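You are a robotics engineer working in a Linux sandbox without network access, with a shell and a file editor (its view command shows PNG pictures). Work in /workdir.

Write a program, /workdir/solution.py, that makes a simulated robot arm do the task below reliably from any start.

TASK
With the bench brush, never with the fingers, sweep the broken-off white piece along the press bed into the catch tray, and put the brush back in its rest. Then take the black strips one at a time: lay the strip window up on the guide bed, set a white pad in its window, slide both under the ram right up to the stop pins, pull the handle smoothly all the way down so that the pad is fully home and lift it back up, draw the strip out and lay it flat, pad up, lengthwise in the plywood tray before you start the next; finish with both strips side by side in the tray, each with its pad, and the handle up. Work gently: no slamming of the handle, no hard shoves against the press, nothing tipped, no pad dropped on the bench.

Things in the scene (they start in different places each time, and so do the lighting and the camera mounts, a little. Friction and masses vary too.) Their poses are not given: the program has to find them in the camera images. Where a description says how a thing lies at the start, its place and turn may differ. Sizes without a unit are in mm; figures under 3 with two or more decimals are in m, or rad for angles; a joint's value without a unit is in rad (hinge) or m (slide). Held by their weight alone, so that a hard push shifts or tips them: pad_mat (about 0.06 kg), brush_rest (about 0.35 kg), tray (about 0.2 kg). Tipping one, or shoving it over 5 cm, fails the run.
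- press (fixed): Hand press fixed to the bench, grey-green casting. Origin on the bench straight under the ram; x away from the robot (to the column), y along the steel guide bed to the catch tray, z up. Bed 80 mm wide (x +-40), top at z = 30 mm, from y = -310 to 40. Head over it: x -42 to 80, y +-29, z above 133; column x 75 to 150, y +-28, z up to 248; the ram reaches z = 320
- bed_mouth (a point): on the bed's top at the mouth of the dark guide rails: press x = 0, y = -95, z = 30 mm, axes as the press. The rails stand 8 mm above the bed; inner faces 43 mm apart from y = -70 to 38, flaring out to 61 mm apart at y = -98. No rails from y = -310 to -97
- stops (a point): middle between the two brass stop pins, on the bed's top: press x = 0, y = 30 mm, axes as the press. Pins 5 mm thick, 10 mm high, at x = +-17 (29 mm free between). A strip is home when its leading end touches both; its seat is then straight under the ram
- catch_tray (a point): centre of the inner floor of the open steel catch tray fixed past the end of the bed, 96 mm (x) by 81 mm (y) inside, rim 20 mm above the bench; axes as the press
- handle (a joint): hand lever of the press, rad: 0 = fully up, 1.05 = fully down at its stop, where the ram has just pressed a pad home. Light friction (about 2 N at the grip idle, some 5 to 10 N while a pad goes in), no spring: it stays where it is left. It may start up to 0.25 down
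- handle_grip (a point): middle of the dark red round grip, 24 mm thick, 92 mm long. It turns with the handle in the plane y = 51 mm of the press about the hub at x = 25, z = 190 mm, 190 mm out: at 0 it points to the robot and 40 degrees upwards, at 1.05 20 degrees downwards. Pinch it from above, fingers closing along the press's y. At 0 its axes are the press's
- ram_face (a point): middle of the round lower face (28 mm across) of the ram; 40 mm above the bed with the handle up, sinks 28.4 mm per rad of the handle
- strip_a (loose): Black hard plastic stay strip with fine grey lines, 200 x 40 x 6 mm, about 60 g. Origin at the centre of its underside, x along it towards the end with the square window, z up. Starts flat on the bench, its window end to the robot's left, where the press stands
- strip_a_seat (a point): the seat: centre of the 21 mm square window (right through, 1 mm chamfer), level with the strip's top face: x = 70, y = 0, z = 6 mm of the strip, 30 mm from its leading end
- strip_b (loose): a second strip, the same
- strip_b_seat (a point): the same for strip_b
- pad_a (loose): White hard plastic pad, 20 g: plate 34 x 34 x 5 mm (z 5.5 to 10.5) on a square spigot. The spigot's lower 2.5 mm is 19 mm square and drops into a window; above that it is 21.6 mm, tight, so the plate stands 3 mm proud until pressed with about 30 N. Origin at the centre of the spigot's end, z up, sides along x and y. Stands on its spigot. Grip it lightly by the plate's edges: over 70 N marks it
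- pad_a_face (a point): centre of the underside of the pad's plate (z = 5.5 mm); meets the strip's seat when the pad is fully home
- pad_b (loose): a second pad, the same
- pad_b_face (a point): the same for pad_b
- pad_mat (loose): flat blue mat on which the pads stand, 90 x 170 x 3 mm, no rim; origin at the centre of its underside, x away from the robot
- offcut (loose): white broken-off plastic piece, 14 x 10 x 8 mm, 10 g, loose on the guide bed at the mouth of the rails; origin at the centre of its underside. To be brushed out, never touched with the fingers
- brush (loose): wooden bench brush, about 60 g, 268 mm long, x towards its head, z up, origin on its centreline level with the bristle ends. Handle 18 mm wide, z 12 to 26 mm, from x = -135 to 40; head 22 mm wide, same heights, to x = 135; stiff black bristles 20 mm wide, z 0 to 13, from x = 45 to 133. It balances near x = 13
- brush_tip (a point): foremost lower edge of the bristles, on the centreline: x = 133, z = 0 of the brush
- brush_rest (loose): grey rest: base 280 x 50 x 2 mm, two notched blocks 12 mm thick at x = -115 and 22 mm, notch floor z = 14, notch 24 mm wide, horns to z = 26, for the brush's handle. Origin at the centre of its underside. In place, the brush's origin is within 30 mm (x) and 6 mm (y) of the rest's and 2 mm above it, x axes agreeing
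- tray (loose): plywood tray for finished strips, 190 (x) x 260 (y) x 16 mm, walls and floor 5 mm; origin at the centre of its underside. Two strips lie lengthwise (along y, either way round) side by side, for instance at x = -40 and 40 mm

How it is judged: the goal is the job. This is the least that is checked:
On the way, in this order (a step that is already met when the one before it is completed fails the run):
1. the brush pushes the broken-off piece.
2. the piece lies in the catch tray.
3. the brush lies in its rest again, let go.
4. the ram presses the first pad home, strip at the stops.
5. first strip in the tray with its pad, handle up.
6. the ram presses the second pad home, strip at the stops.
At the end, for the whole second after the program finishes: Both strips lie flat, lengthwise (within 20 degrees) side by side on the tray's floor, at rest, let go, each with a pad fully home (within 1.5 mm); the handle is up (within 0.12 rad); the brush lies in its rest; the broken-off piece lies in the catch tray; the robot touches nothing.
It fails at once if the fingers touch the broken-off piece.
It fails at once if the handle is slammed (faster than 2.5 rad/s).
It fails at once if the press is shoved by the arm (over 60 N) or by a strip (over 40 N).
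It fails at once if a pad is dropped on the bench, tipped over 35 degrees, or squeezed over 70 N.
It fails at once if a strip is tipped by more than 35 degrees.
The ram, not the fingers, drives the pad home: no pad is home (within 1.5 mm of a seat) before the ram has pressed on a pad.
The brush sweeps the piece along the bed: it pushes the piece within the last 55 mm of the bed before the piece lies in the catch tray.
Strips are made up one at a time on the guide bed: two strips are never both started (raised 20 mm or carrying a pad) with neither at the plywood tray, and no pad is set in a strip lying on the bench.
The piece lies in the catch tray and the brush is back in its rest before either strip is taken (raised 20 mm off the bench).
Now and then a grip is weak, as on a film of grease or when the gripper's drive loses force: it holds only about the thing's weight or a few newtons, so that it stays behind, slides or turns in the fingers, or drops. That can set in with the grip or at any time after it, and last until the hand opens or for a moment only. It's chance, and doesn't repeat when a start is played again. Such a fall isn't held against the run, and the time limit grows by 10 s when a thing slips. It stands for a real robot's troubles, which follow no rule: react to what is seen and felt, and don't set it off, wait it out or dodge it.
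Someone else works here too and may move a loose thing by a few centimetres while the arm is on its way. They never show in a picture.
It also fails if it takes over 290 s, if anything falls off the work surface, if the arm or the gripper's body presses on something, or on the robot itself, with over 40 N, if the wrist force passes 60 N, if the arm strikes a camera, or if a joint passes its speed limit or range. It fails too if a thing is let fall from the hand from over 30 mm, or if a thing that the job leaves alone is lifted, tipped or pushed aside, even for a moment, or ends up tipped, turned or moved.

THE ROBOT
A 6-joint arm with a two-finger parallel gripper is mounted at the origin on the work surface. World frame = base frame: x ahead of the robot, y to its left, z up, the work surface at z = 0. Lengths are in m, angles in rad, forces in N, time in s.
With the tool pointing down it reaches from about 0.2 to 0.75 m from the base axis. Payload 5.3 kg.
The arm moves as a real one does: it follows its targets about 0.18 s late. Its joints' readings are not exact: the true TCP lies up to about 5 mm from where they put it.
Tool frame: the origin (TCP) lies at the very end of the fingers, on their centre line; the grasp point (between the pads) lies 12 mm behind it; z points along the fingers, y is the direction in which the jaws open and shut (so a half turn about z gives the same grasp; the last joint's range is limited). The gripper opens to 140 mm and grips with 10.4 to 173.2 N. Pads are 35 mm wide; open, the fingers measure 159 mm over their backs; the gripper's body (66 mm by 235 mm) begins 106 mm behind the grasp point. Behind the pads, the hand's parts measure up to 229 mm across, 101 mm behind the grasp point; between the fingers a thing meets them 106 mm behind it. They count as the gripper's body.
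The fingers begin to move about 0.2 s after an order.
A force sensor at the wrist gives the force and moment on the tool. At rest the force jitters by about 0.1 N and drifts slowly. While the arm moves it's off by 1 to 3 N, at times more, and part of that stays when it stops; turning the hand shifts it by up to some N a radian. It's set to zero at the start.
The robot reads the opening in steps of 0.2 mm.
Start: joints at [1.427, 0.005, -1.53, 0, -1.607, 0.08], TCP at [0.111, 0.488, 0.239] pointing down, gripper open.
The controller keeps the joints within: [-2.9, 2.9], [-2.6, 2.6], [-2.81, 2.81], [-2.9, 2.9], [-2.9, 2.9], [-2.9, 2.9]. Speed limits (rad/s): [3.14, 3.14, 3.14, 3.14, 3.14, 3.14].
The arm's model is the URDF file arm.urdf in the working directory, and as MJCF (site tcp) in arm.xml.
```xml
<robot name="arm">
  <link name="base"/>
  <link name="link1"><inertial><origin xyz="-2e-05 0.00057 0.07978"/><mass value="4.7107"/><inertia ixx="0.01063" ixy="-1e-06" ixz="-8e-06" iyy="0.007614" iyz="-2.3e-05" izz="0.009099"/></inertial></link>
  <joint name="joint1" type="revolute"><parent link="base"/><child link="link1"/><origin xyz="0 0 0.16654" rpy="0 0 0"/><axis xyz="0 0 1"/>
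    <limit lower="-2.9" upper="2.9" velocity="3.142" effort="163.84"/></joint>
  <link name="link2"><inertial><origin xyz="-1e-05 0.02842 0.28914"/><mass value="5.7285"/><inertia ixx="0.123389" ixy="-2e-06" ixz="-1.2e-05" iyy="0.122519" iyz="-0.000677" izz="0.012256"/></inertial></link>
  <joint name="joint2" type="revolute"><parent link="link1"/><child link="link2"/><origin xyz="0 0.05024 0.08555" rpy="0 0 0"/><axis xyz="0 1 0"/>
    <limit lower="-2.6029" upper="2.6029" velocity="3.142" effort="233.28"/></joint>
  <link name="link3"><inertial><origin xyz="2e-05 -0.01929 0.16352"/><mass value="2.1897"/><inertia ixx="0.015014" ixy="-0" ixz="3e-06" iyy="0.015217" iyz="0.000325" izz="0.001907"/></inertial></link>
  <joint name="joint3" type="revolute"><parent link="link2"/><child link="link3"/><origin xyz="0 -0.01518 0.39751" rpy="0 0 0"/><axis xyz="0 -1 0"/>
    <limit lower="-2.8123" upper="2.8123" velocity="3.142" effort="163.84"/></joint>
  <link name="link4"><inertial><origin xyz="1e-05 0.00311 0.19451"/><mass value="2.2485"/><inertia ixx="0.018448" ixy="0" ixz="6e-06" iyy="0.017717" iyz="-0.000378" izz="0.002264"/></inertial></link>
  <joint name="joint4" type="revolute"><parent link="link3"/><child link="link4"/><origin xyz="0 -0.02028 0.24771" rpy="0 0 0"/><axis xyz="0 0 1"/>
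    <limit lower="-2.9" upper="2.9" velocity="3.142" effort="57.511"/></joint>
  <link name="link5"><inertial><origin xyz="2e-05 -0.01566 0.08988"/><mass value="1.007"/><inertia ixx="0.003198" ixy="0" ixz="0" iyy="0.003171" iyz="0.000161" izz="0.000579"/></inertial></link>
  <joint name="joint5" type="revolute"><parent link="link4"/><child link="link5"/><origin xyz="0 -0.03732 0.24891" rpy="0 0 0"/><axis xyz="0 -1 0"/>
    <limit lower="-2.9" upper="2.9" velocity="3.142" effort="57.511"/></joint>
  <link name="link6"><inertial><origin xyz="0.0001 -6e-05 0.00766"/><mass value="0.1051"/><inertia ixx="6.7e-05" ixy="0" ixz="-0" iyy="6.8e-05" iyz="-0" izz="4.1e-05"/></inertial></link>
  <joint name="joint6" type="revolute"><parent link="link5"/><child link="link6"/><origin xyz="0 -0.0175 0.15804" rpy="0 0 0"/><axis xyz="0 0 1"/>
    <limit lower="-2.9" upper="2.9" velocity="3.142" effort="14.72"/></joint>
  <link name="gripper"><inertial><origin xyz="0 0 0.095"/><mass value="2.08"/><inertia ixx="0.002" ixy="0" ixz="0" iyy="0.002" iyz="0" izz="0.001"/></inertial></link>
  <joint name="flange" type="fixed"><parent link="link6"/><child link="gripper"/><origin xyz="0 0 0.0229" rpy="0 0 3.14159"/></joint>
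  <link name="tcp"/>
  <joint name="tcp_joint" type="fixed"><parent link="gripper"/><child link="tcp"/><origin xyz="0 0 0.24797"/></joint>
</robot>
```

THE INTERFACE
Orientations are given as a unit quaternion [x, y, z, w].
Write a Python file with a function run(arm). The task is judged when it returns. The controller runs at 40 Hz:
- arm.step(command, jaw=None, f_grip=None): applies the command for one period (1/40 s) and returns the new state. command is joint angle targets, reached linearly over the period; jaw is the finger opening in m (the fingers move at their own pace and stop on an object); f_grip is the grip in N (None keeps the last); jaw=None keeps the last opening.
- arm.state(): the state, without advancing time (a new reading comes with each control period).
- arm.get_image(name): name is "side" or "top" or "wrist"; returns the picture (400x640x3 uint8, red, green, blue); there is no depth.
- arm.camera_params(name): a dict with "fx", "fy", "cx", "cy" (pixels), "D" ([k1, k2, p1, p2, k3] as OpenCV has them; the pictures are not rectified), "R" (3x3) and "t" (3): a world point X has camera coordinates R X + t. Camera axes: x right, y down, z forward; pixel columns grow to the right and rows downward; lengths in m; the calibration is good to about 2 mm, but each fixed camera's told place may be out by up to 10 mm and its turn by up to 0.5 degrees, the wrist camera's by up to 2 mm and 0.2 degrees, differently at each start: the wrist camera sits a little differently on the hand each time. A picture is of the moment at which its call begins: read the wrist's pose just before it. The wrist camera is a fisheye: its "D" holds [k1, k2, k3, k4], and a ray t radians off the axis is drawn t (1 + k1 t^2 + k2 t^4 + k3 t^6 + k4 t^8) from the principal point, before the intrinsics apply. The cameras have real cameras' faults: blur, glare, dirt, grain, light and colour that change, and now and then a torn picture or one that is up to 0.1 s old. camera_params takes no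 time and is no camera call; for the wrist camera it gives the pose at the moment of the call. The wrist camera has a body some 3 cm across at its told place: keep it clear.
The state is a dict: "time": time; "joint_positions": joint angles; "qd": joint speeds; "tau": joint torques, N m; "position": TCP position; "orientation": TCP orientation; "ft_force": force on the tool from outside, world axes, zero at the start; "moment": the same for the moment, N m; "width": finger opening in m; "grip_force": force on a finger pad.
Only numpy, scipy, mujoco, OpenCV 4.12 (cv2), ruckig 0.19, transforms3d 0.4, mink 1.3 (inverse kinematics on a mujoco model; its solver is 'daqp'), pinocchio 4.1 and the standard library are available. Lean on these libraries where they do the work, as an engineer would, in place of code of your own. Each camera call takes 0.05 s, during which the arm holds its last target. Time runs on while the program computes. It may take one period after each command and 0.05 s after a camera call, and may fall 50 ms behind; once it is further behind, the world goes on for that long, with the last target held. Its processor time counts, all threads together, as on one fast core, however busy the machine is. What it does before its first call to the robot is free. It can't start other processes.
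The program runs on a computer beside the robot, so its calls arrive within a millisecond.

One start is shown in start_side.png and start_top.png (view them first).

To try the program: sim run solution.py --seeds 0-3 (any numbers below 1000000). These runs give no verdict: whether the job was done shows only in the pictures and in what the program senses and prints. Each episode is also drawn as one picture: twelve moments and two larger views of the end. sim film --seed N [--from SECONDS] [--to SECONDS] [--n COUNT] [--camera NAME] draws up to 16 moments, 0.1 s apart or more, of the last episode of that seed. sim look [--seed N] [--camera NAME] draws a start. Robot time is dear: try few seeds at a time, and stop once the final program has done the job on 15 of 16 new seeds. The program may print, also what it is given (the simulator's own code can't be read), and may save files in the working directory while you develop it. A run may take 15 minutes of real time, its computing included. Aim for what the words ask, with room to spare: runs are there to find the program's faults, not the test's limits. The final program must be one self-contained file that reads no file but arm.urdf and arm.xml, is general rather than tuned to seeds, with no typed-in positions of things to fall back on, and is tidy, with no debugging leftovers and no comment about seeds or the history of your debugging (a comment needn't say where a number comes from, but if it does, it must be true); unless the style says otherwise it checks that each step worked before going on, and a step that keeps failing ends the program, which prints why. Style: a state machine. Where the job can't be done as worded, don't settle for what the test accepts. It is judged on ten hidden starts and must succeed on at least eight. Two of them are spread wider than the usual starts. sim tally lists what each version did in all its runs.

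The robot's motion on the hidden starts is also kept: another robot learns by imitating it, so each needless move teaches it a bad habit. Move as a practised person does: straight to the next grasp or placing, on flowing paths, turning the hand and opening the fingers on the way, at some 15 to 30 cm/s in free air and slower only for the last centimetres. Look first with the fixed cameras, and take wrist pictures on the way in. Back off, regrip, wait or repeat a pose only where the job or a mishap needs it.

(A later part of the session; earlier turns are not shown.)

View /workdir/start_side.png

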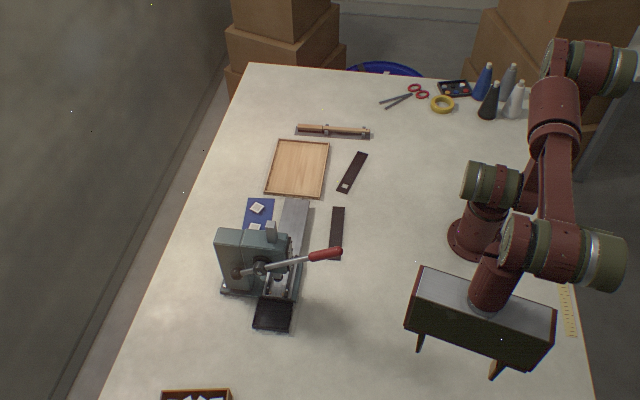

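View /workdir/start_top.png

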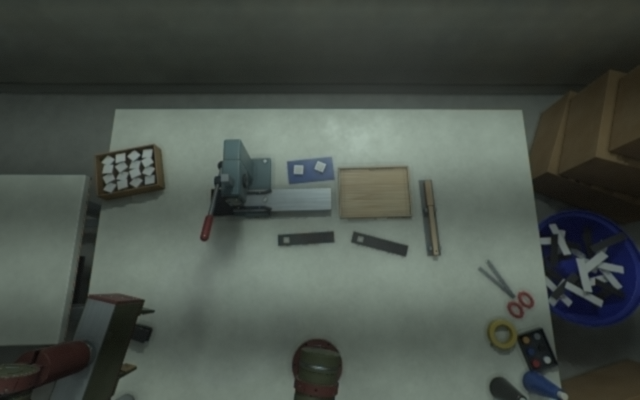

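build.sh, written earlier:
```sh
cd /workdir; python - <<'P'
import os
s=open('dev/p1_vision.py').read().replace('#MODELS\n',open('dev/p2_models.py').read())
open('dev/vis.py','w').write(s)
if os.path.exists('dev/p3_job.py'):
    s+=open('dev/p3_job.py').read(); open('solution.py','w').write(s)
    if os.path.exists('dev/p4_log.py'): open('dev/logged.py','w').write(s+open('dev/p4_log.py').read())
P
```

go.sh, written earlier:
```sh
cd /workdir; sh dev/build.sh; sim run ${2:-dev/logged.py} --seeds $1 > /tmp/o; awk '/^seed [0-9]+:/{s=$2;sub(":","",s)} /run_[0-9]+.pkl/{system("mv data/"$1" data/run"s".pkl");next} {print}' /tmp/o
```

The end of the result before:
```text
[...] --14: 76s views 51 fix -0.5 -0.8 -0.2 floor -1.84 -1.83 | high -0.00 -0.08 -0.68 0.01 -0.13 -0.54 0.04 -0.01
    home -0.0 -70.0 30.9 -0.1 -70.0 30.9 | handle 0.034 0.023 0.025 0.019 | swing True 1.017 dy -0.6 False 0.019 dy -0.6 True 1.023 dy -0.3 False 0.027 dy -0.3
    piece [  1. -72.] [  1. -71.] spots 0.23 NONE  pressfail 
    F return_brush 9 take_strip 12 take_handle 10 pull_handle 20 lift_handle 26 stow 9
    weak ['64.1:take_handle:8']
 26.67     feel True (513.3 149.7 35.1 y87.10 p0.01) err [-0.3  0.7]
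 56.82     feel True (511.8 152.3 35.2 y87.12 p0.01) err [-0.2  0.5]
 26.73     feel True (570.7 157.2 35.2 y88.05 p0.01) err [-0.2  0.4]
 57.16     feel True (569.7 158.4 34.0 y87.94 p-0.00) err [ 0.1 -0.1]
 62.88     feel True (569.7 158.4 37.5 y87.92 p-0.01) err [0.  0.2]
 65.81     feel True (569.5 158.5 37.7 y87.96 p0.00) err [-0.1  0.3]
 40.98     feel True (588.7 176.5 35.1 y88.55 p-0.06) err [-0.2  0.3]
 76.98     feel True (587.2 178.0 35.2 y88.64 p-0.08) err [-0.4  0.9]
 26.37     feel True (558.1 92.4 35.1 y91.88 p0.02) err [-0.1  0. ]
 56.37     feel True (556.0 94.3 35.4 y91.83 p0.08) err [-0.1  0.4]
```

```bash
cd /workdir && python dev/log.py 12 | awk '$1>54 && $1<69' | cut -c1-150 | grep -v view; python dev/log.py 13 | awk '($1>5 && $1<24)||($1>54 && $1<68)||$1>90' | cut -c1-170| grep -v view; python dev/hd.py 11 12 13 14; python dev/tk.py 12 56.6 58.9 3
```

View /workdir/pics/a.png

View /workdir/pics/film_45_13.png

```text
 54.38     held (-0.5 0.0 -3.6 y0.00 p0.01) w 33.7
 54.38 == bring_pad
 56.01     nose True (569.7 158.6 28.2 y87.95 p-0.00) (-1.0 0.8 0.0 y-0.01 p-0.00) 1.00
 56.01 == set_pad
 57.16     feel True (569.7 158.4 34.0 y87.94 p-0.00) err [ 0.1 -0.1]
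 57.16     high -1.32
 57.43 ** set_pad: the pad has slid in the fingers; trying again.
 57.43 == gauge_pad
 58.76     feel True (569.6 153.5 34.3 y87.97 p-0.05) err [0.1 0.4]
 58.76     high -3.52
 58.76 ** gauge_pad: the pad sits too high in the fingers; trying again.
 58.76 == recover
 58.91     feel True (569.5 153.6 34.3 y87.99 p-0.04) err [-0.   0.1]
 60.53     find TRAY NONE ['0.00/0.00', '0.00/0.00', '0.00/0.00', '0.00/0.00']
 60.53     find MAT ('(698.1 23.1 -1.8 y3.58 p-0.00)', 's1.00 v0.52 sc0.35')
 60.53     find REST NONE ['0.00/0.00', '0.00/0.00', '0.00/0.00', '0.00/0.00']
 60.53     find PAD ('(569.7 155.4 34.2 y88.16 p-0.00)', 's1.00 v1.00 sc0.59')
 60.53     find PAD ('(569.7 155.4 34.2 y88.16 p-0.00)', 's1.00 v1.00 sc0.57')
 60.53     find PAD ('(569.7 155.4 34.2 y88.19 p-0.00)', 's1.00 v1.00 sc0.54')
 60.53 == take_pad
 61.26     find PAD ('(569.0 155.0 34.2 y88.35 p-0.00)', 's1.00 v1.00 sc0.38')
 62.01     held (-0.2 0.0 -3.9 y0.00 p0.01) w 33.7
 62.01 == bring_pad
 62.23     nose True (569.7 158.6 28.2 y87.95 p-0.00) (-0.4 0.9 0.0 y0.10 p-0.00) 1.00
 62.23 == set_pad
 62.88     feel True (569.7 158.4 37.5 y87.92 p-0.01) err [0.  0.2]
 62.88     high 1.95
 63.63     feel True (571.2 157.0 39.9 y87.98 p-0.09) err [1.6 0.4]
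 63.63     high 4.39
 63.91 ** set_pad: the pad has slid in the fingers; trying again.
 63.91 == gauge_pad
 64.63     feel True (570.3 151.8 39.9 y87.98 p0.09) err [ 0.9 -1. ]
 64.63     high 1.88
 64.88 == set_pad
 65.81     feel True (569.5 158.5 37.7 y87.96 p0.00) err [-0.1  0.3]
 65.81     high 0.30
 66.08     press True (574.9 303.5 -1.8 y-2.15 p-0.00) ['SCR 1.00', 'PRE 0.99'] sc 0.50
 66.08 == take_strip
 67.03     find PADDED_STRIP ('(567.8 87.9 28.2 y87.93 p-0.00)', 's0.91 v1.00 sc0.49')
 67.53     feel False (564.5 12.7 30.4 y87.97 p0.03) err [ 0. -1.]
 67.91     held (76.0 0.0 -0.4 y0.00 p-0.05) w 39.9
 67.91 == slide_in
  5.74     held (8.4 0.0 -12.7 y0.00 p17.76) w 18.0
  5.74 == sweep
  6.59 ** sweep: it has turned in the fingers; trying again.
  6.59 == recover
  9.84     feel False (499.4 -313.9 10.8 y17.99 p-17.77) err [-0.1 -0.4]
 11.59     find TRAY ('(619.9 -195.3 0.0 y0.95 p-0.00)', 's0.71 v0.67 sc0.35')
 11.59     find MAT NONE ['1.00/0.11', '1.00/0.11', '1.00/0.11', '1.00/0.09']
 11.59     find REST ('(492.1 -388.7 0.0 y3.38 p-0.00)', 's0.99 v0.90 sc0.38')
 11.59     find BRUSH ('(518.5 -308.9 3.7 y17.13 p-1.72)', 's0.86 v1.00 sc0.49')
 11.59     find BRUSH ('(514.1 -310.3 2.9 y17.31 p-4.29)', 's0.89 v1.00 sc0.43')
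 11.59     find BRUSH ('(506.4 -312.7 2.3 y17.31 p-4.29)', 's0.83 v1.00 sc0.42')
 11.59 == take_brush
 12.30     find BRUSH ('(514.8 -309.4 3.5 y17.31 p-2.00)', 's0.83 v0.77 sc0.24')
 12.62     find BRUSH ('(511.6 -310.5 2.7 y17.51 p-4.29)', 's0.75 v0.67 sc0.19')
 12.72     find BRUSH ('(511.9 -310.6 2.7 y17.67 p-4.29)', 's0.66 v0.67 sc0.19')
 14.32     feel False (499.7 -314.6 10.2 y17.65 p-22.05) err [-0.1 -0.1]
 14.72     held (9.2 0.0 -11.3 y0.00 p17.76) w 18.0
 14.72 == return_brush
 15.88     grip None (9.3 0.0 -11.3 y0.00 p17.76) [('(0.1 0.5 -0.0 y-0.00 p18.03)', '1.00')]
 15.88     find REST ('(491.7 -389.0 0.0 y3.14 p-0.00)', 's1.00 v0.43 sc0.17')
 18.07     feel True (479.5 -389.9 9.7 y3.13 p-17.78) err [ 0.1 -0.2]
 18.07     high -0.21
 18.35     find REST ('(491.3 -388.9 0.0 y3.27 p-0.00)', 's0.92 v0.58 sc0.18')
 18.35     find BRUSH ('(491.9 -388.4 2.0 y2.87 p-0.00)', 's0.86 v0.65 sc0.34')
 18.35 == take_brush
 18.82     find REST ('(492.3 -388.8 0.0 y3.29 p-0.00)', 's0.95 v0.66 sc0.33')
 18.82     find BRUSH ('(492.8 -388.4 2.0 y2.98 p-0.00)', 's0.98 v0.69 sc0.46')
 18.93     find REST ('(492.2 -388.8 0.0 y3.20 p-0.00)', 's0.95 v0.66 sc0.32')
 18.93     find BRUSH ('(492.7 -389.1 2.0 y3.07 p-0.00)', 's1.00 v0.70 sc0.45')
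 19.90     held (8.8 0.0 -12.6 y0.00 p17.77) w 18.0
 19.90 == sweep
 20.75     grip None (8.8 0.0 -12.6 y0.00 p17.77) [('(-0.6 0.6 0.2 y0.00 p18.48)', '0.68'), ('(-0.0 -0.4 0.0 y0.00 p24.10)', '0.81'), ('(-0.0 -0.8 0.0 y0.00 p30.96)', '0.
 21.27     grip None (7.6 0.0 -12.3 y0.00 p17.77) [('(-1.1 -0.3 0.3 y0.00 p18.27)', '0.87')]
 21.80     grip None (10.1 0.0 -13.1 y0.00 p17.77) [('(2.5 0.1 -0.8 y0.00 p17.87)', '0.93')]
 22.43     grip None (10.3 0.0 -13.1 y0.00 p17.77) [('(0.3 0.1 -0.1 y0.00 p18.53)', '1.00')]
 22.43     press True (592.0 323.5 0.0 y-1.14 p-0.00) ['SCR 1.00', 'PRE 0.85'] sc 0.31
 22.43     piece [ -7. -66.]
 22.82     grip None (9.2 0.0 -12.8 y0.00 p17.77) [('(-0.9 0.0 0.3 y-0.00 p18.66)', '1.00')]
 22.82     press True (592.4 321.9 0.0 y-1.49 p-0.00) ['SCR 1.00', 'PRE 0.88'] sc 0.42
 22.82     piece [ -3. -65.]
 23.45     feel True (585.3 51.2 39.3 y88.49 p-17.78) err [-0.1 -0.1]
 23.45     high -0.05
 55.30     find PADDED_STRIP ('(590.2 252.6 28.2 y88.34 p-0.00)', 's1.00 v0.40 sc0.21')
 55.80     feel False (587.5 177.7 29.4 y88.59 p-0.02) err [-0.5  0.3]
 56.17     held (74.4 0.0 -0.9 y0.00 p0.04) w 39.4
 56.17 == stow
 56.80 ** stow: it slipped from the fingers; trying again.
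 56.80 == recover
 58.55     find TRAY NONE ['1.00/0.12', '1.00/0.12', '1.00/0.12', '1.00/0.12']
 58.55     find MAT ('(706.8 55.4 -1.8 y4.26 p-0.00)', 's1.00 v0.77 sc0.54')
 58.55     find REST NONE ['0.00/0.00', '0.00/0.00', '0.00/0.00', '0.00/0.00']
 58.55     find PADDED_STRIP ('(590.7 252.9 28.2 y88.21 p-0.00)', 's0.74 v0.40 sc0.20')
 58.55     find PADDED_STRIP ('(590.7 247.8 28.2 y88.06 p-0.00)', 's0.74 v0.43 sc0.20')
 58.55     find PADDED_STRIP ('(590.7 252.9 28.2 y88.21 p-0.00)', 's0.73 v0.40 sc0.21')
 58.55 == take_strip
 59.58     find PADDED_STRIP ('(589.4 250.9 28.2 y88.18 p-0.00)', 's1.00 v0.42 sc0.21')
 60.08     feel False (586.9 175.4 29.3 y88.20 p0.07) err [-0.1 -0.6]
 60.46     held (74.7 0.0 -0.9 y0.00 p0.04) w 39.4
 60.46 == stow
 61.93     grip None (74.5 0.0 -0.9 y0.00 p0.04) [('(-0.2 0.2 0.0 y-0.00 p0.39)', '0.98')]
 62.46     grip None (74.4 0.0 -0.9 y0.00 p0.04) [('(-0.2 0.2 0.0 y-0.00 p0.66)', '0.89')]
 63.13     grip None (74.4 0.0 -0.9 y0.00 p0.04) [('(0.5 0.3 -0.0 y0.00 p-1.75)', '0.70'), ('(0.1 0.1 -0.0 y0.00 p5.30)', '0.57'), ('(0.6 0.1 -0.1 y0.00 p12.78)', '0.45')
 63.13     find TRAY ('(619.6 -197.8 -1.8 y1.10 p-0.00)', 's0.93 v0.82 sc0.49')
 63.23     grip None (73.7 0.0 -0.9 y0.00 p0.04) [('(-0.7 0.2 0.0 y0.00 p-0.26)', '0.89')]
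 63.23     find TRAY ('(619.8 -197.3 -1.8 y1.02 p-0.00)', 's0.93 v0.82 sc0.49')
 65.33     feel True (660.2 -269.8 3.9 y91.07 p-0.04) err [0.2 0.5]
 65.33     high -0.09
 65.61     find PADDED_STRIP ('(658.6 -195.3 3.2 y91.23 p-0.00)', 's0.92 v1.00 sc0.47')
 65.61 == next_strip
 65.61 == take_strip
 67.86     find STRIP ('(442.6 60.3 -1.8 y83.52 p-0.00)', 's1.00 v0.65 sc0.42')
 67.96     find STRIP ('(442.5 60.1 -1.8 y83.36 p-0.00)', 's0.98 v0.62 sc0.42')
 91.48     find PADDED_STRIP ('(590.0 252.5 28.2 y88.25 p-0.00)', 's1.00 v0.40 sc0.21')
 91.98     feel False (587.0 177.6 29.4 y88.44 p-0.03) err [-0.5  0.3]
 92.36     held (74.4 0.0 -0.9 y0.00 p0.05) w 39.4
 92.36 == stow
 93.61     grip None (74.5 0.0 -0.9 y0.00 p0.05) [('(0.2 0.2 -0.0 y-0.00 p3.48)', '0.98')]
 94.13     grip None (74.3 0.0 -0.9 y0.00 p0.05) [('(0.0 0.2 -0.0 y0.00 p3.59)', '0.98')]
 94.76     grip None (74.4 0.0 -0.9 y0.00 p0.05) [('(0.2 0.2 -0.0 y0.00 p3.13)', '0.91')]
 94.76     find TRAY ('(619.4 -198.7 -1.8 y0.91 p-0.00)', 's1.00 v0.76 sc0.50')
 95.38     feel True (581.8 -273.5 4.9 y90.93 p-0.05) err [0.2 0.2]
 95.38     high 0.94
 95.66     find PADDED_STRIP ('(580.7 -198.7 3.2 y90.79 p-0.00)', 's1.00 v1.00 sc0.40')
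 95.66 == next_strip
 96.58 ** Done: the bed is swept and both strips lie in the tray with their pads pressed home.
56.61 set_pad [569.7 158.5  37.1] [87.9 -0.0] err [-0.5  1.1  0.0] F [-0.4 -0.1  0.3] w 33.7 g 18.2
56.68 set_pad [569.7 158.5  36.6] [87.9 -0.0] err [-0.5  1.1  0.2] F [-0.2 -0.3  0.3] w 33.7 g 18.2
56.76 set_pad [569.7 158.5  36.1] [87.9 -0.0] err [-0.4  1.1  0.3] F [-0.5 -0.4  0.4] w 33.7 g 18.2
56.83 set_pad [569.7 158.5  35.6] [87.9 -0.0] err [-0.4  1.1  0.3] F [-0.5 -0.4  0.4] w 33.7 g 18.2
56.91 set_pad [569.7 158.5  35.0] [87.9 -0.0] err [-0.4  1.1  0.3] F [-0.1 -0.1  0.5] w 33.7 g 18.2
56.98 set_pad [569.7 158.5  34.5] [87.9 -0.0] err [-0.2  0.8  0.5] F [-0.8  1.0  1.5] w 33.7 g 18.2
57.06 set_pad [569.7 158.5  34.0] [87.9 -0.0] err [-0.0  0.2  0.6] F [-0.9  1.0  1.7] w 33.7 g 18.2
57.13 set_pad [569.7 158.5  33.5] [87.9 -0.0] err [ 0.1 -0.1  0.6] F [-1.2  0.9  2.2] w 33.7 g 18.4
57.21 set_pad [569.7 158.4  34.1] [87.9 -0.0] err [ 0.1  0.0 -0.1] F [-1.6  1.0  6.7] w 33.9 g 18.5
57.28 set_pad [569.7 158.4  35.7] [87.9 -0.0] err [ 0.1 -0.1 -1.7] F [-1.1  1.4  6.4] w 33.9 g 18.2
57.36 set_pad [569.7 158.4  37.3] [87.9 -0.0] err [ 0.3 -0.2 -3.2] F [-0.5  1.5  1.2] w 33.9 g 16.9
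57.43 set_pad [569.7 158.4  37.5] [87.9 -0.0] err [-0.4 -1.1 -2.1] F [-0.4 -0.5 -0.7] w 33.7 g 18.1
57.51 gauge_pa [569.7 158.1  37.9] [87.9 -0.0] err [-0.2 -1.0 -0.1] F [-0.3 -0.2  0.0] w 33.7 g 18.2
57.58 gauge_pa [569.6 156.5  40.2] [87.9 -0.0] err [ 0.6  0.2 -0.4] F [-0.7  1.1 -0.1] w 33.7 g 18.2
57.66 gauge_pa [569.5 154.3  42.8] [87.9 -0.0] err [ 1.1  0.3 -0.8] F [-0.2  0.5 -0.3] w 33.7 g 18.2
57.73 gauge_pa [569.5 153.2  43.6] [87.9 -0.0] err [ 1.3 -0.7  0.8] F [-0.2 -0.7  0.7] w 33.7 g 18.2
57.81 gauge_pa [569.5 153.1  42.9] [87.9 -0.0] err [ 1.5 -1.3  2.1] F [-0.1 -0.4  0.6] w 33.7 g 18.2
57.88 gauge_pa [569.5 153.1  42.2] [87.9 -0.0] err [ 1.5 -1.3  2.8] F [-0.5  0.1 -0.4] w 33.7 g 18.2
57.96 gauge_pa [569.5 153.1  41.4] [87.9 -0.0] err [ 1.1 -1.5  3.2] F [ 0.1  0.3 -0.1] w 33.7 g 18.2
58.03 gauge_pa [569.5 153.1  40.7] [87.9 -0.0] err [ 0.8 -1.6  2.7] F [-0.2  0.2 -0.3] w 33.7 g 18.2
58.11 gauge_pa [569.5 153.1  39.9] [87.9 -0.0] err [ 0.9 -1.2  2.0] F [-0.3  0.2  0.1] w 33.7 g 18.2
58.18 gauge_pa [569.5 153.1  39.2] [87.9 -0.0] err [ 0.4 -0.7  1.0] F [-0.4  0.3  0.1] w 33.7 g 18.2
58.26 gauge_pa [569.5 153.1  38.4] [87.9 -0.0] err [ 0.0 -0.6  0.5] F [-0.3  0.2 -0.1] w 33.7 g 18.2
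58.33 gauge_pa [569.5 153.1  37.7] [87.9 -0.0] err [-0.1 -0.7  0.4] F [-0.4  0.1  0.1] w 33.7 g 18.2
58.41 gauge_pa [569.5 153.1  36.9] [87.9 -0.0] err [ 0.0 -0.7  0.5] F [-0.4  0.0  0.2] w 33.7 g 18.2
58.48 gauge_pa [569.5 153.1  36.2] [87.9 -0.0] err [ 0.1 -0.6  0.6] F [-0.2 -0.3  0.1] w 33.7 g 18.2
58.56 gauge_pa [569.5 153.1  35.4] [87.9 -0.0] err [ 0.1 -0.2  0.7] F [-0.2 -0.5  1.1] w 33.7 g 18.2
58.63 gauge_pa [569.5 153.1  34.7] [87.9 -0.0] err [0.1 0.1 0.8] F [ 0.0 -0.4  1.1] w 33.7 g 18.2
58.71 gauge_pa [569.5 153.1  33.9] [87.9 -0.0] err [0.1 0.3 0.7] F [0.2 0.3 1.1] w 33.7 g 18.2
58.78 recover [569.6 153.5  34.2] [88.0 -0.0] err [-0.0 -0.0 -0.0] F [-1.1 -0.1  8.1] w 33.9 g 11.0
58.86 recover [569.6 153.5  33.5] [88.0 -0.0] err [-0.0  0.0  0.8] F [-0.7 -1.7  7.9] w 33.9 g 11.0
```

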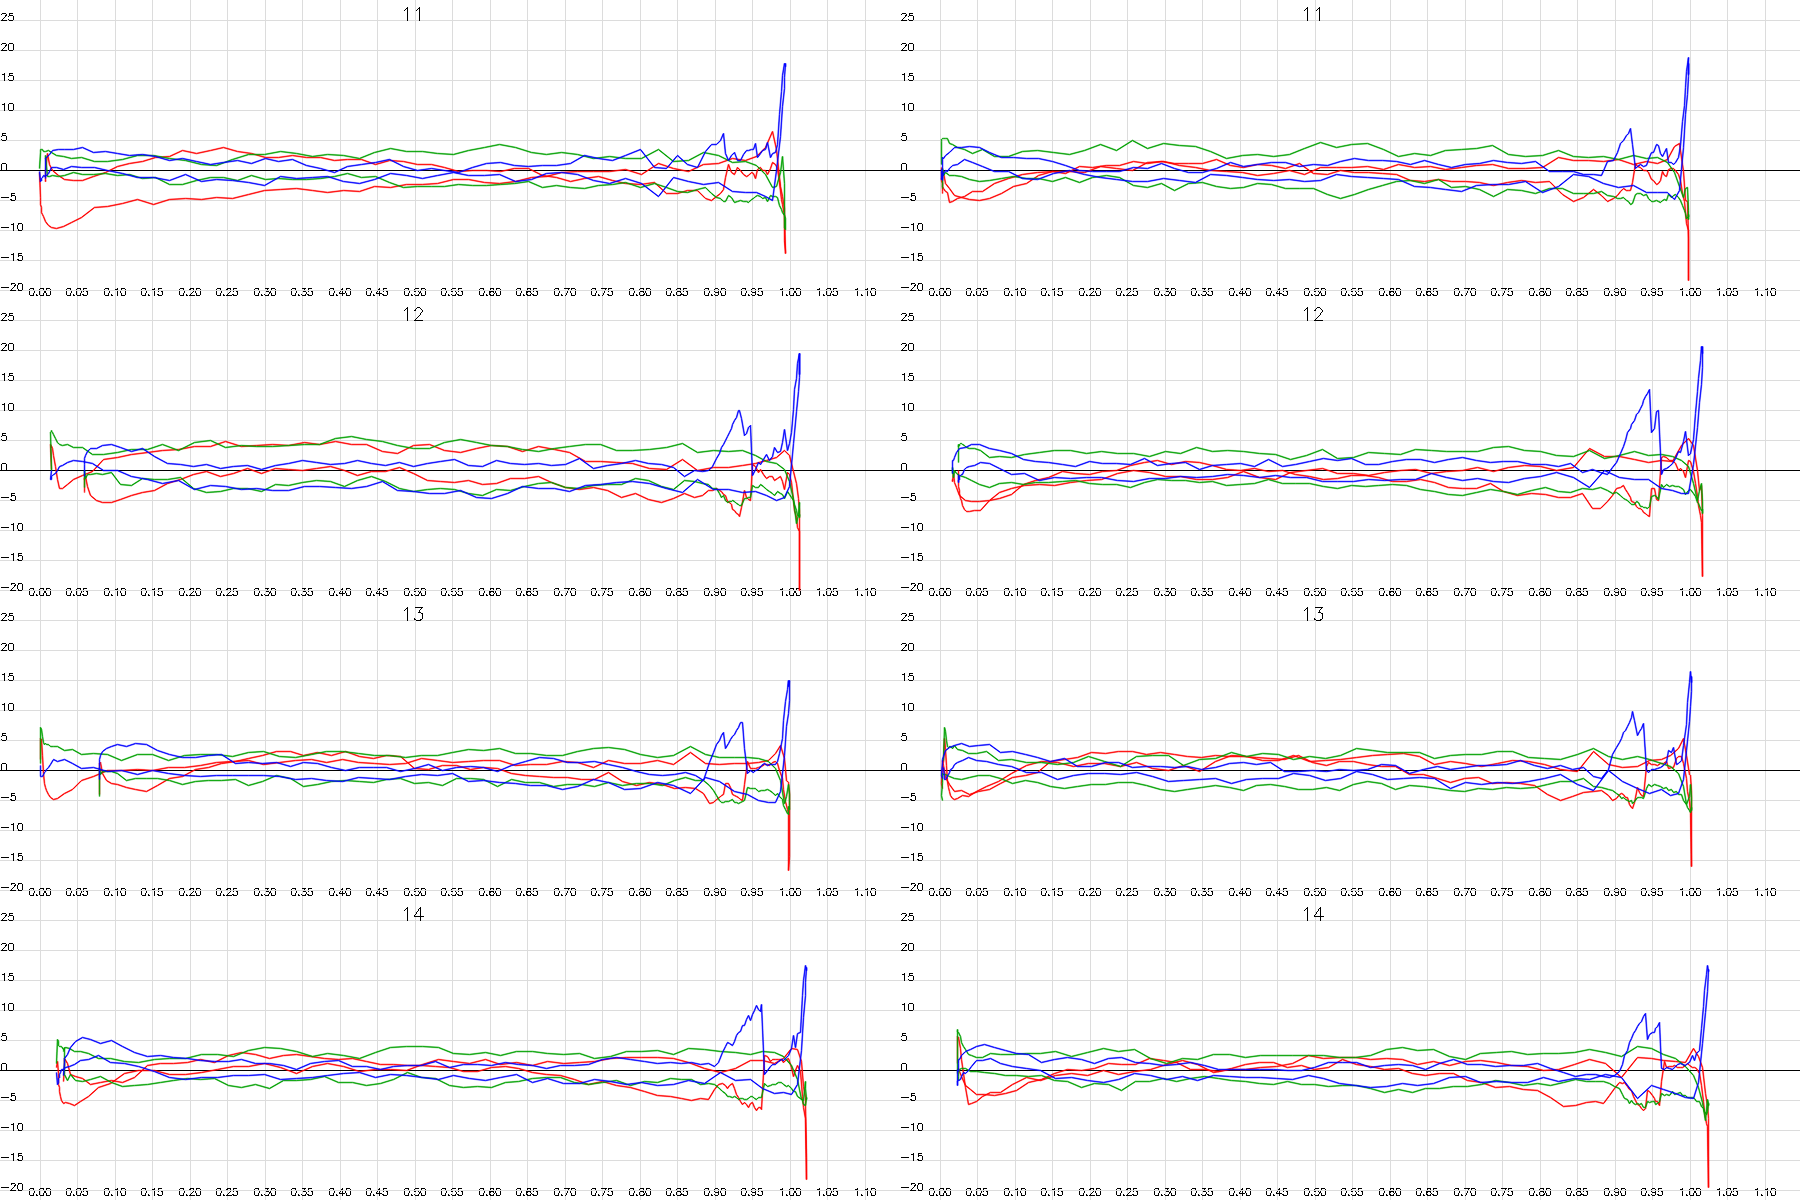

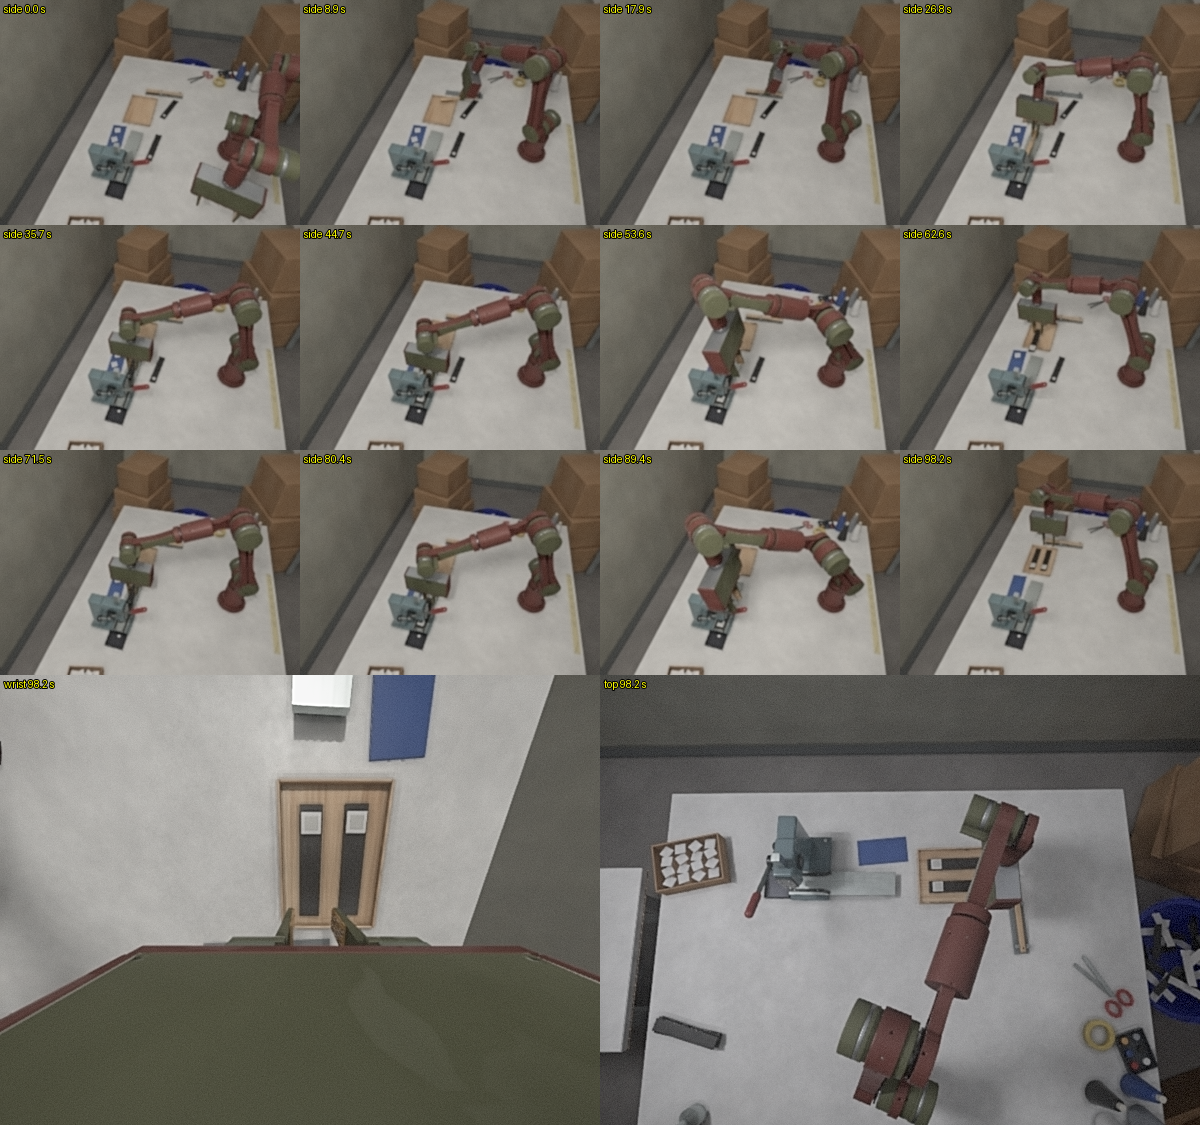

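```bash
cd /workdir && python dev/tk.py 13 5.8 7.2 4; python - <<'EOF'
exec(open('dev/off.py').read())
V=load('13')['views']
for i,v in enumerate(V):
    if 6<v['t']<7: print(i,[(P(between(v['hand'],f[1][0])),round(f[1][1],2)) for f in v['fits']])
EOF
python dev/mv.py 13:6.59 13:20.75 13:11.59 13:12.72
```

View /workdir/pics/a.png

```text
5.82 sweep [ 479.2 -389.4   12.5] [  3.4 -17.8] err [ 0.1  0.1 -0.9] F [0.2 0.5 0.6] w 18.0 g 22.0
5.92 sweep [ 479.2 -389.4   18.1] [  3.4 -17.8] err [ 0.1  0.2 -6.5] F [ 1.0 -0.8 -2.1] w 18.0 g 22.0
6.02 sweep [ 479.2 -389.4   31.1] [  3.4 -17.8] err [ -0.9   2.4 -13.5] F [ 0.3  1.3 -2.8] w 18.0 g 22.0
6.12 sweep [ 479.2 -389.4   45.6] [  3.4 -17.8] err [ -0.5   1.5 -13.3] F [ 1.2  0.8 -1.1] w 18.0 g 22.0
6.22 sweep [ 479.5 -388.3   54.7] [  3.7 -17.8] err [ 0.0 -1.0 -7.0] F [ 0.7 -0.3  2.5] w 18.0 g 22.0
6.32 sweep [ 481.5 -380.8   56.5] [  5.1 -17.8] err [-1.0 -6.8 -0.3] F [ 0.5 -0.9  1.6] w 18.0 g 22.0
6.42 sweep [ 485.8 -364.7   56.5] [  8.2 -17.8] err [ -2.9 -15.5   2.4] F [ 0.4 -2.3  1.2] w 18.0 g 22.0
6.52 sweep [ 491.8 -342.5   56.5] [ 12.4 -17.8] err [ -4.1 -20.4   2.4] F [ 0.7 -0.6 -1.2] w 18.0 g 22.0
6.67 recover [ 499.5 -313.5   56.5] [ 18.0 -17.8] err [ -2.5 -14.4   1.9] F [ 1.0  2.0 -1.7] w 18.0 g 11.0
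6.77 recover [ 499.5 -313.5   55.3] [ 18.0 -17.8] err [ 0.9 -1.1  2.2] F [ 1.9  1.0 -0.7] w 18.0 g 11.0
6.87 recover [ 499.5 -313.5   53.8] [ 18.0 -17.8] err [0.1 2.1 1.5] F [ 0.2  0.8 -1.1] w 18.0 g 11.0
6.97 recover [ 499.5 -313.5   52.3] [ 18.0 -17.8] err [-0.3  2.4  1.9] F [-0.7  0.5 -0.7] w 18.0 g 11.0
7.07 recover [ 499.5 -313.5   50.8] [ 18.0 -17.8] err [0.9 0.9 1.7] F [ 0.5 -0.5 -0.4] w 18.0 g 11.0
7.17 recover [ 499.5 -313.5   49.3] [ 18.0 -17.8] err [0.8 0.6 1.1] F [ 0.3  0.6 -0.5] w 18.0 g 11.0
8 [('(0.1 0.5 -0.0 y-0.00 p18.16)', np.float64(0.6)), ('(-0.0 -0.6 0.0 y-0.00 p24.02)', np.float64(0.81)), ('(-0.0 -0.8 0.0 y0.00 p30.92)', np.float64(0.53)), ('(-0.0 -0.5 0.0 y-0.00 p10.67)', np.float64(0.37)), ('(30.5 0.6 -9.8 y-0.00 p17.98)', np.float64(0.68))]
```

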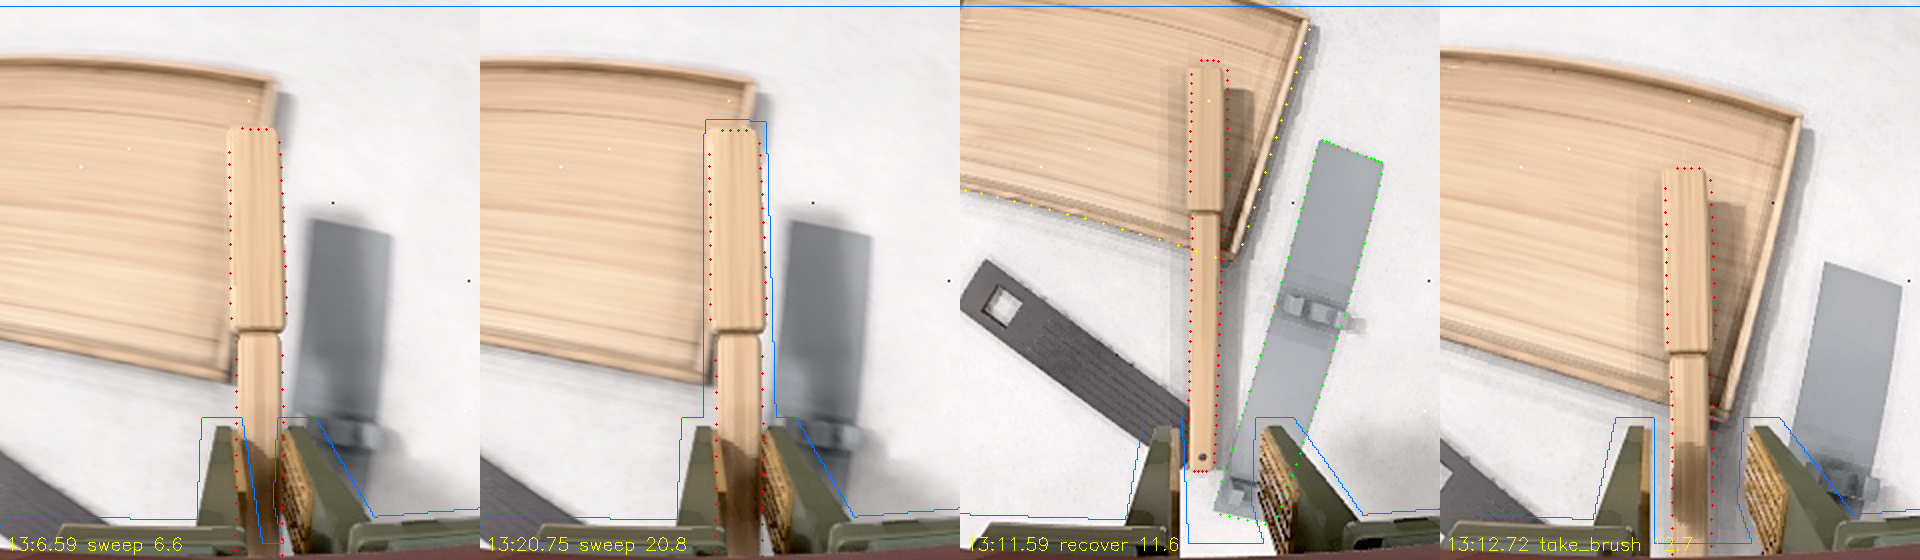

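```bash
cd /workdir && cat > /tmp/e.py <<'EOF'
import sys;sys.path.insert(0,'/workdir/dev');from ed import edit
edit('p3_job.py',
'def check_grip(self, view):','def check_grip(self, view, limit=0.07):',
'        Raises Mishap if it has turned.','        Raises Mishap if it has turned by more than the limit.',
'(0.2 if self.astray else 0.07)','(0.2 if self.astray else limit)',
'''            robot.wait(0.45)
            self.check_grip(robot.look())''','''            robot.wait(0.45)
            self.check_grip(robot.look(), 0.17)     # pictures at speed show only large turns surely''',
'0) + 3 * MM, 0.015, 5)','0) + 0.012, 0.015, 4)',
'''            raise Redo("the strip is not where it was laid", self.find_strip_again)
        return self.set_pad''','''            raise Redo("the strip is not where it was laid", self.find_strip_again)
        taken_from_the_press = self.pad.pose[2, 3] > self.floor + BED
        return self.gauge_pad if taken_from_the_press else self.set_pad''',
'''            if abs(high) < SPIGOT_DROP / 2:
                break
''','''            if high < -0.9 * MM:
                raise Mishap("the pad has slid up in the fingers", take_afresh=True)
            if high < SPIGOT_DROP / 2:
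                break
''',
'raise Redo("the pad has slid in the fingers", self.gauge_pad)','raise Redo("the pad has slid down in the fingers", self.gauge_pad)',
'raise Mishap("the pad sits too high in the fingers", take_afresh=True)','raise Mishap("the pad has slid up in the fingers", take_afresh=True)')
EOF
python /tmp/e.py; sh dev/build.sh; cat > dev/sp.py <<'EOF'
exec(open('dev/off.py').read())
T=load(sys.argv[1])['ticks'];t=np.array([x[0] for x in T]);p=np.array([x[3] for x in T]);w=np.array([x[5] for x in T])
v=np.linalg.norm(np.gradient(p,t,axis=0),axis=1);rows=[]
for t0 in (0,16,32):
    im=np.full((330,1800,3),255,np.uint8);X=lambda a:np.int32((a-t0)*112)
    for k in range(17): cv2.line(im,(X(t0+k),0),(X(t0+k),330),(225,)*3);cv2.putText(im,str(t0+k),(X(t0+k),325),0,.4,(0,0,0))
    for k in range(4): cv2.line(im,(0,310-k*80),(1800,310-k*80),(225,)*3)
    for y,c in((v*800,(255,0,0)),(p[:,2]*800,(0,150,0)),(w*800,(0,0,255))): cv2.polylines(im,[np.stack([X(t),np.int32(310-y)],1)],False,c,1,16)
    for a,b in zip(T,T[1:]):
        if a[1]!=b[1]: cv2.putText(im,b[1],(X(b[0]),15),0,.45,(0,0,0))
    rows.append(im)
cv2.imwrite('pics/a.png',np.vstack(rows))
EOF
python dev/sp.py 11
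```

View /workdir/pics/a.png

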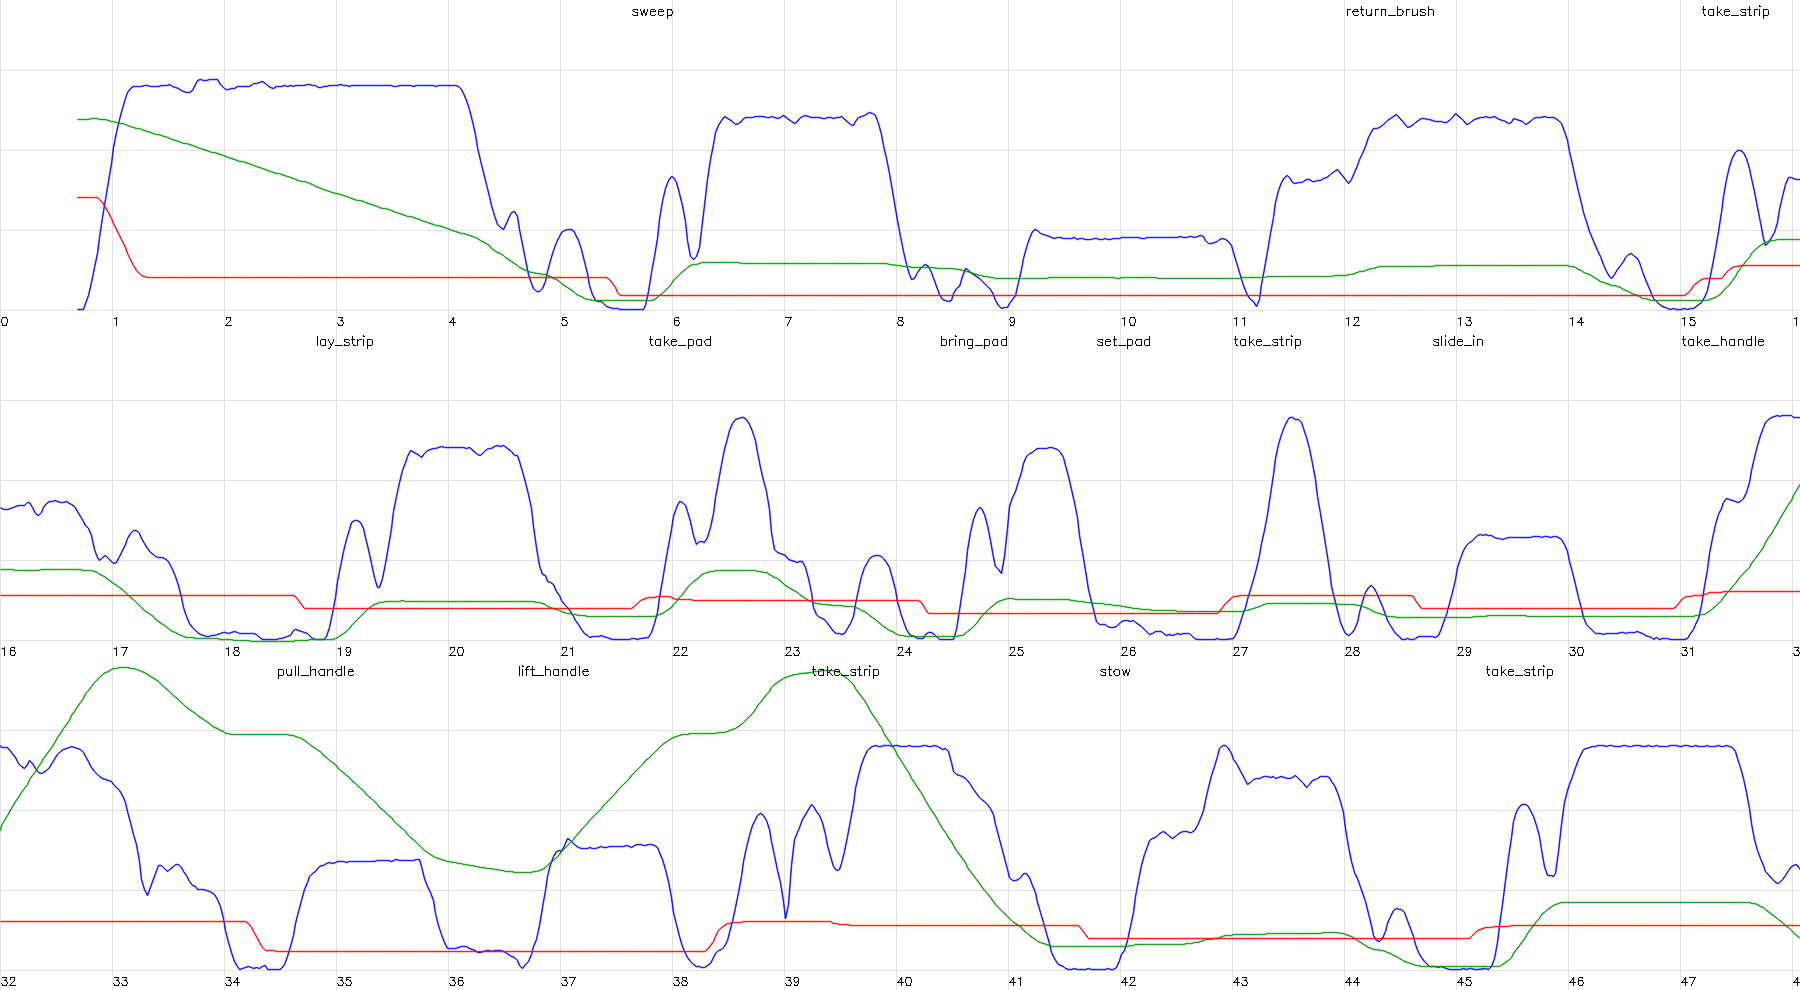

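```bash
cd /workdir && cat > /tmp/e.py <<'EOF'
import sys;sys.path.insert(0,'/workdir/dev');from ed import edit
edit('p3_job.py',
'blend = 0.014','blend = 0.024',
'over[2, 3])), FREE, 0.025)','over[2, 3])), FREE, 0.04)',
'robot.go(beside, FREE, 0.025)','robot.go(beside, FREE, 0.04)',
'''        ahead = heading(between(pad.pose, self.strip.pose))
        yaws = sorted(QUARTER * np.arange(4), key=lambda yaw: abs(wrap(yaw - ahead)))[:3]
''','''        ahead = QUARTER * round(heading(between(pad.pose, self.strip.pose)) / QUARTER)
''',
'for yaw in yaws], 0.050','for yaw in (ahead, ahead - QUARTER)], 0.050')
edit('p4_log.py',"def pre(s): CUR['state']=n;","def pre(s): CUR['t0']=s.robot.state['time']; CUR['state']=n;")
EOF
python /tmp/e.py; cat > dev/drops.sh <<'EOF'
# usage: drops.sh seed "[(state,stowed,delay),...]"
cd /workdir; sh dev/build.sh; cp dev/logged.py dev/dropper.py
cat >> dev/dropper.py <<EOT
DROPS=$2
def inject(s):
    t=s.state['time']
    if CUR.get('until') and t>CUR['until']: CUR['until']=None; s.opening=0.0
    for d in DROPS:
        if d[0]==CUR['state'] and d[1]==len(CUR['job'].stowed) and t>CUR['t0']+d[2] and s.held_width:
            DROPS.remove(d); s.opening=s.held_width+.003; CUR['until']=t+.2; print('FORCED DROP',d); break
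EOT
sh dev/go.sh $1 dev/dropper.py; python dev/sum.py $1
EOF
sh dev/drops.sh 15 "[('sweep',0,1.0),('lay_strip',0,0.8),('bring_pad',0,0.6),('stow',0,1.3),('bring_pad',1,0.85),('pull_handle',1,0.6)]"
```

```text
seed 15: ran (7.82 s, 0.28 s of it while the program computed)
  peaks (forces smoothed over 0.04 s; joint_speed as a share of its limit): {'wrist_N': 3.13, 'joint_speed': 0.38}
  printed:
    Traceback (most recent call last):
      File "/workdir/dev/dropper.py", line 1555, in run
        try: Job(r).run()
             ~~~~~~~~~~^^
      File "/workdir/dev/dropper.py", line 729, in run
        state = state()
      File "/workdir/dev/dropper.py", line 1510, in g
        r=f(self,*a,**k)
      File "/workdir/dev/dropper.py", line 1120, in sweep
        self.carry(start())
        ~~~~~~~~~~^^^^^^^^^
      File "/workdir/dev/dropper.py", line 1027, in carry
        self.check_grip(robot.look(), 0.17)     # pictures at speed show only large turns surely
        ~~~~~~~~~~~~~~~^^^^^^^^^^^^^^^^^^^^
      File "/workdir/dev/dropper.py", line 1511, in g
        if post: post(self,r,*a,**k)
                 ~~~~^^^^^^^^^^^^^^^
    TypeError: _cg() takes 3 positional arguments but 4 were given
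    
seed 15 drawn, picture: /workdir/pics/film_46_15.png
1 run
--15: 6s views 8 fix 0.4 1.5 0.8 floor  | high 
    home  | handle  | swing 
    piece  spots  NONE  pressfail 
    F
```

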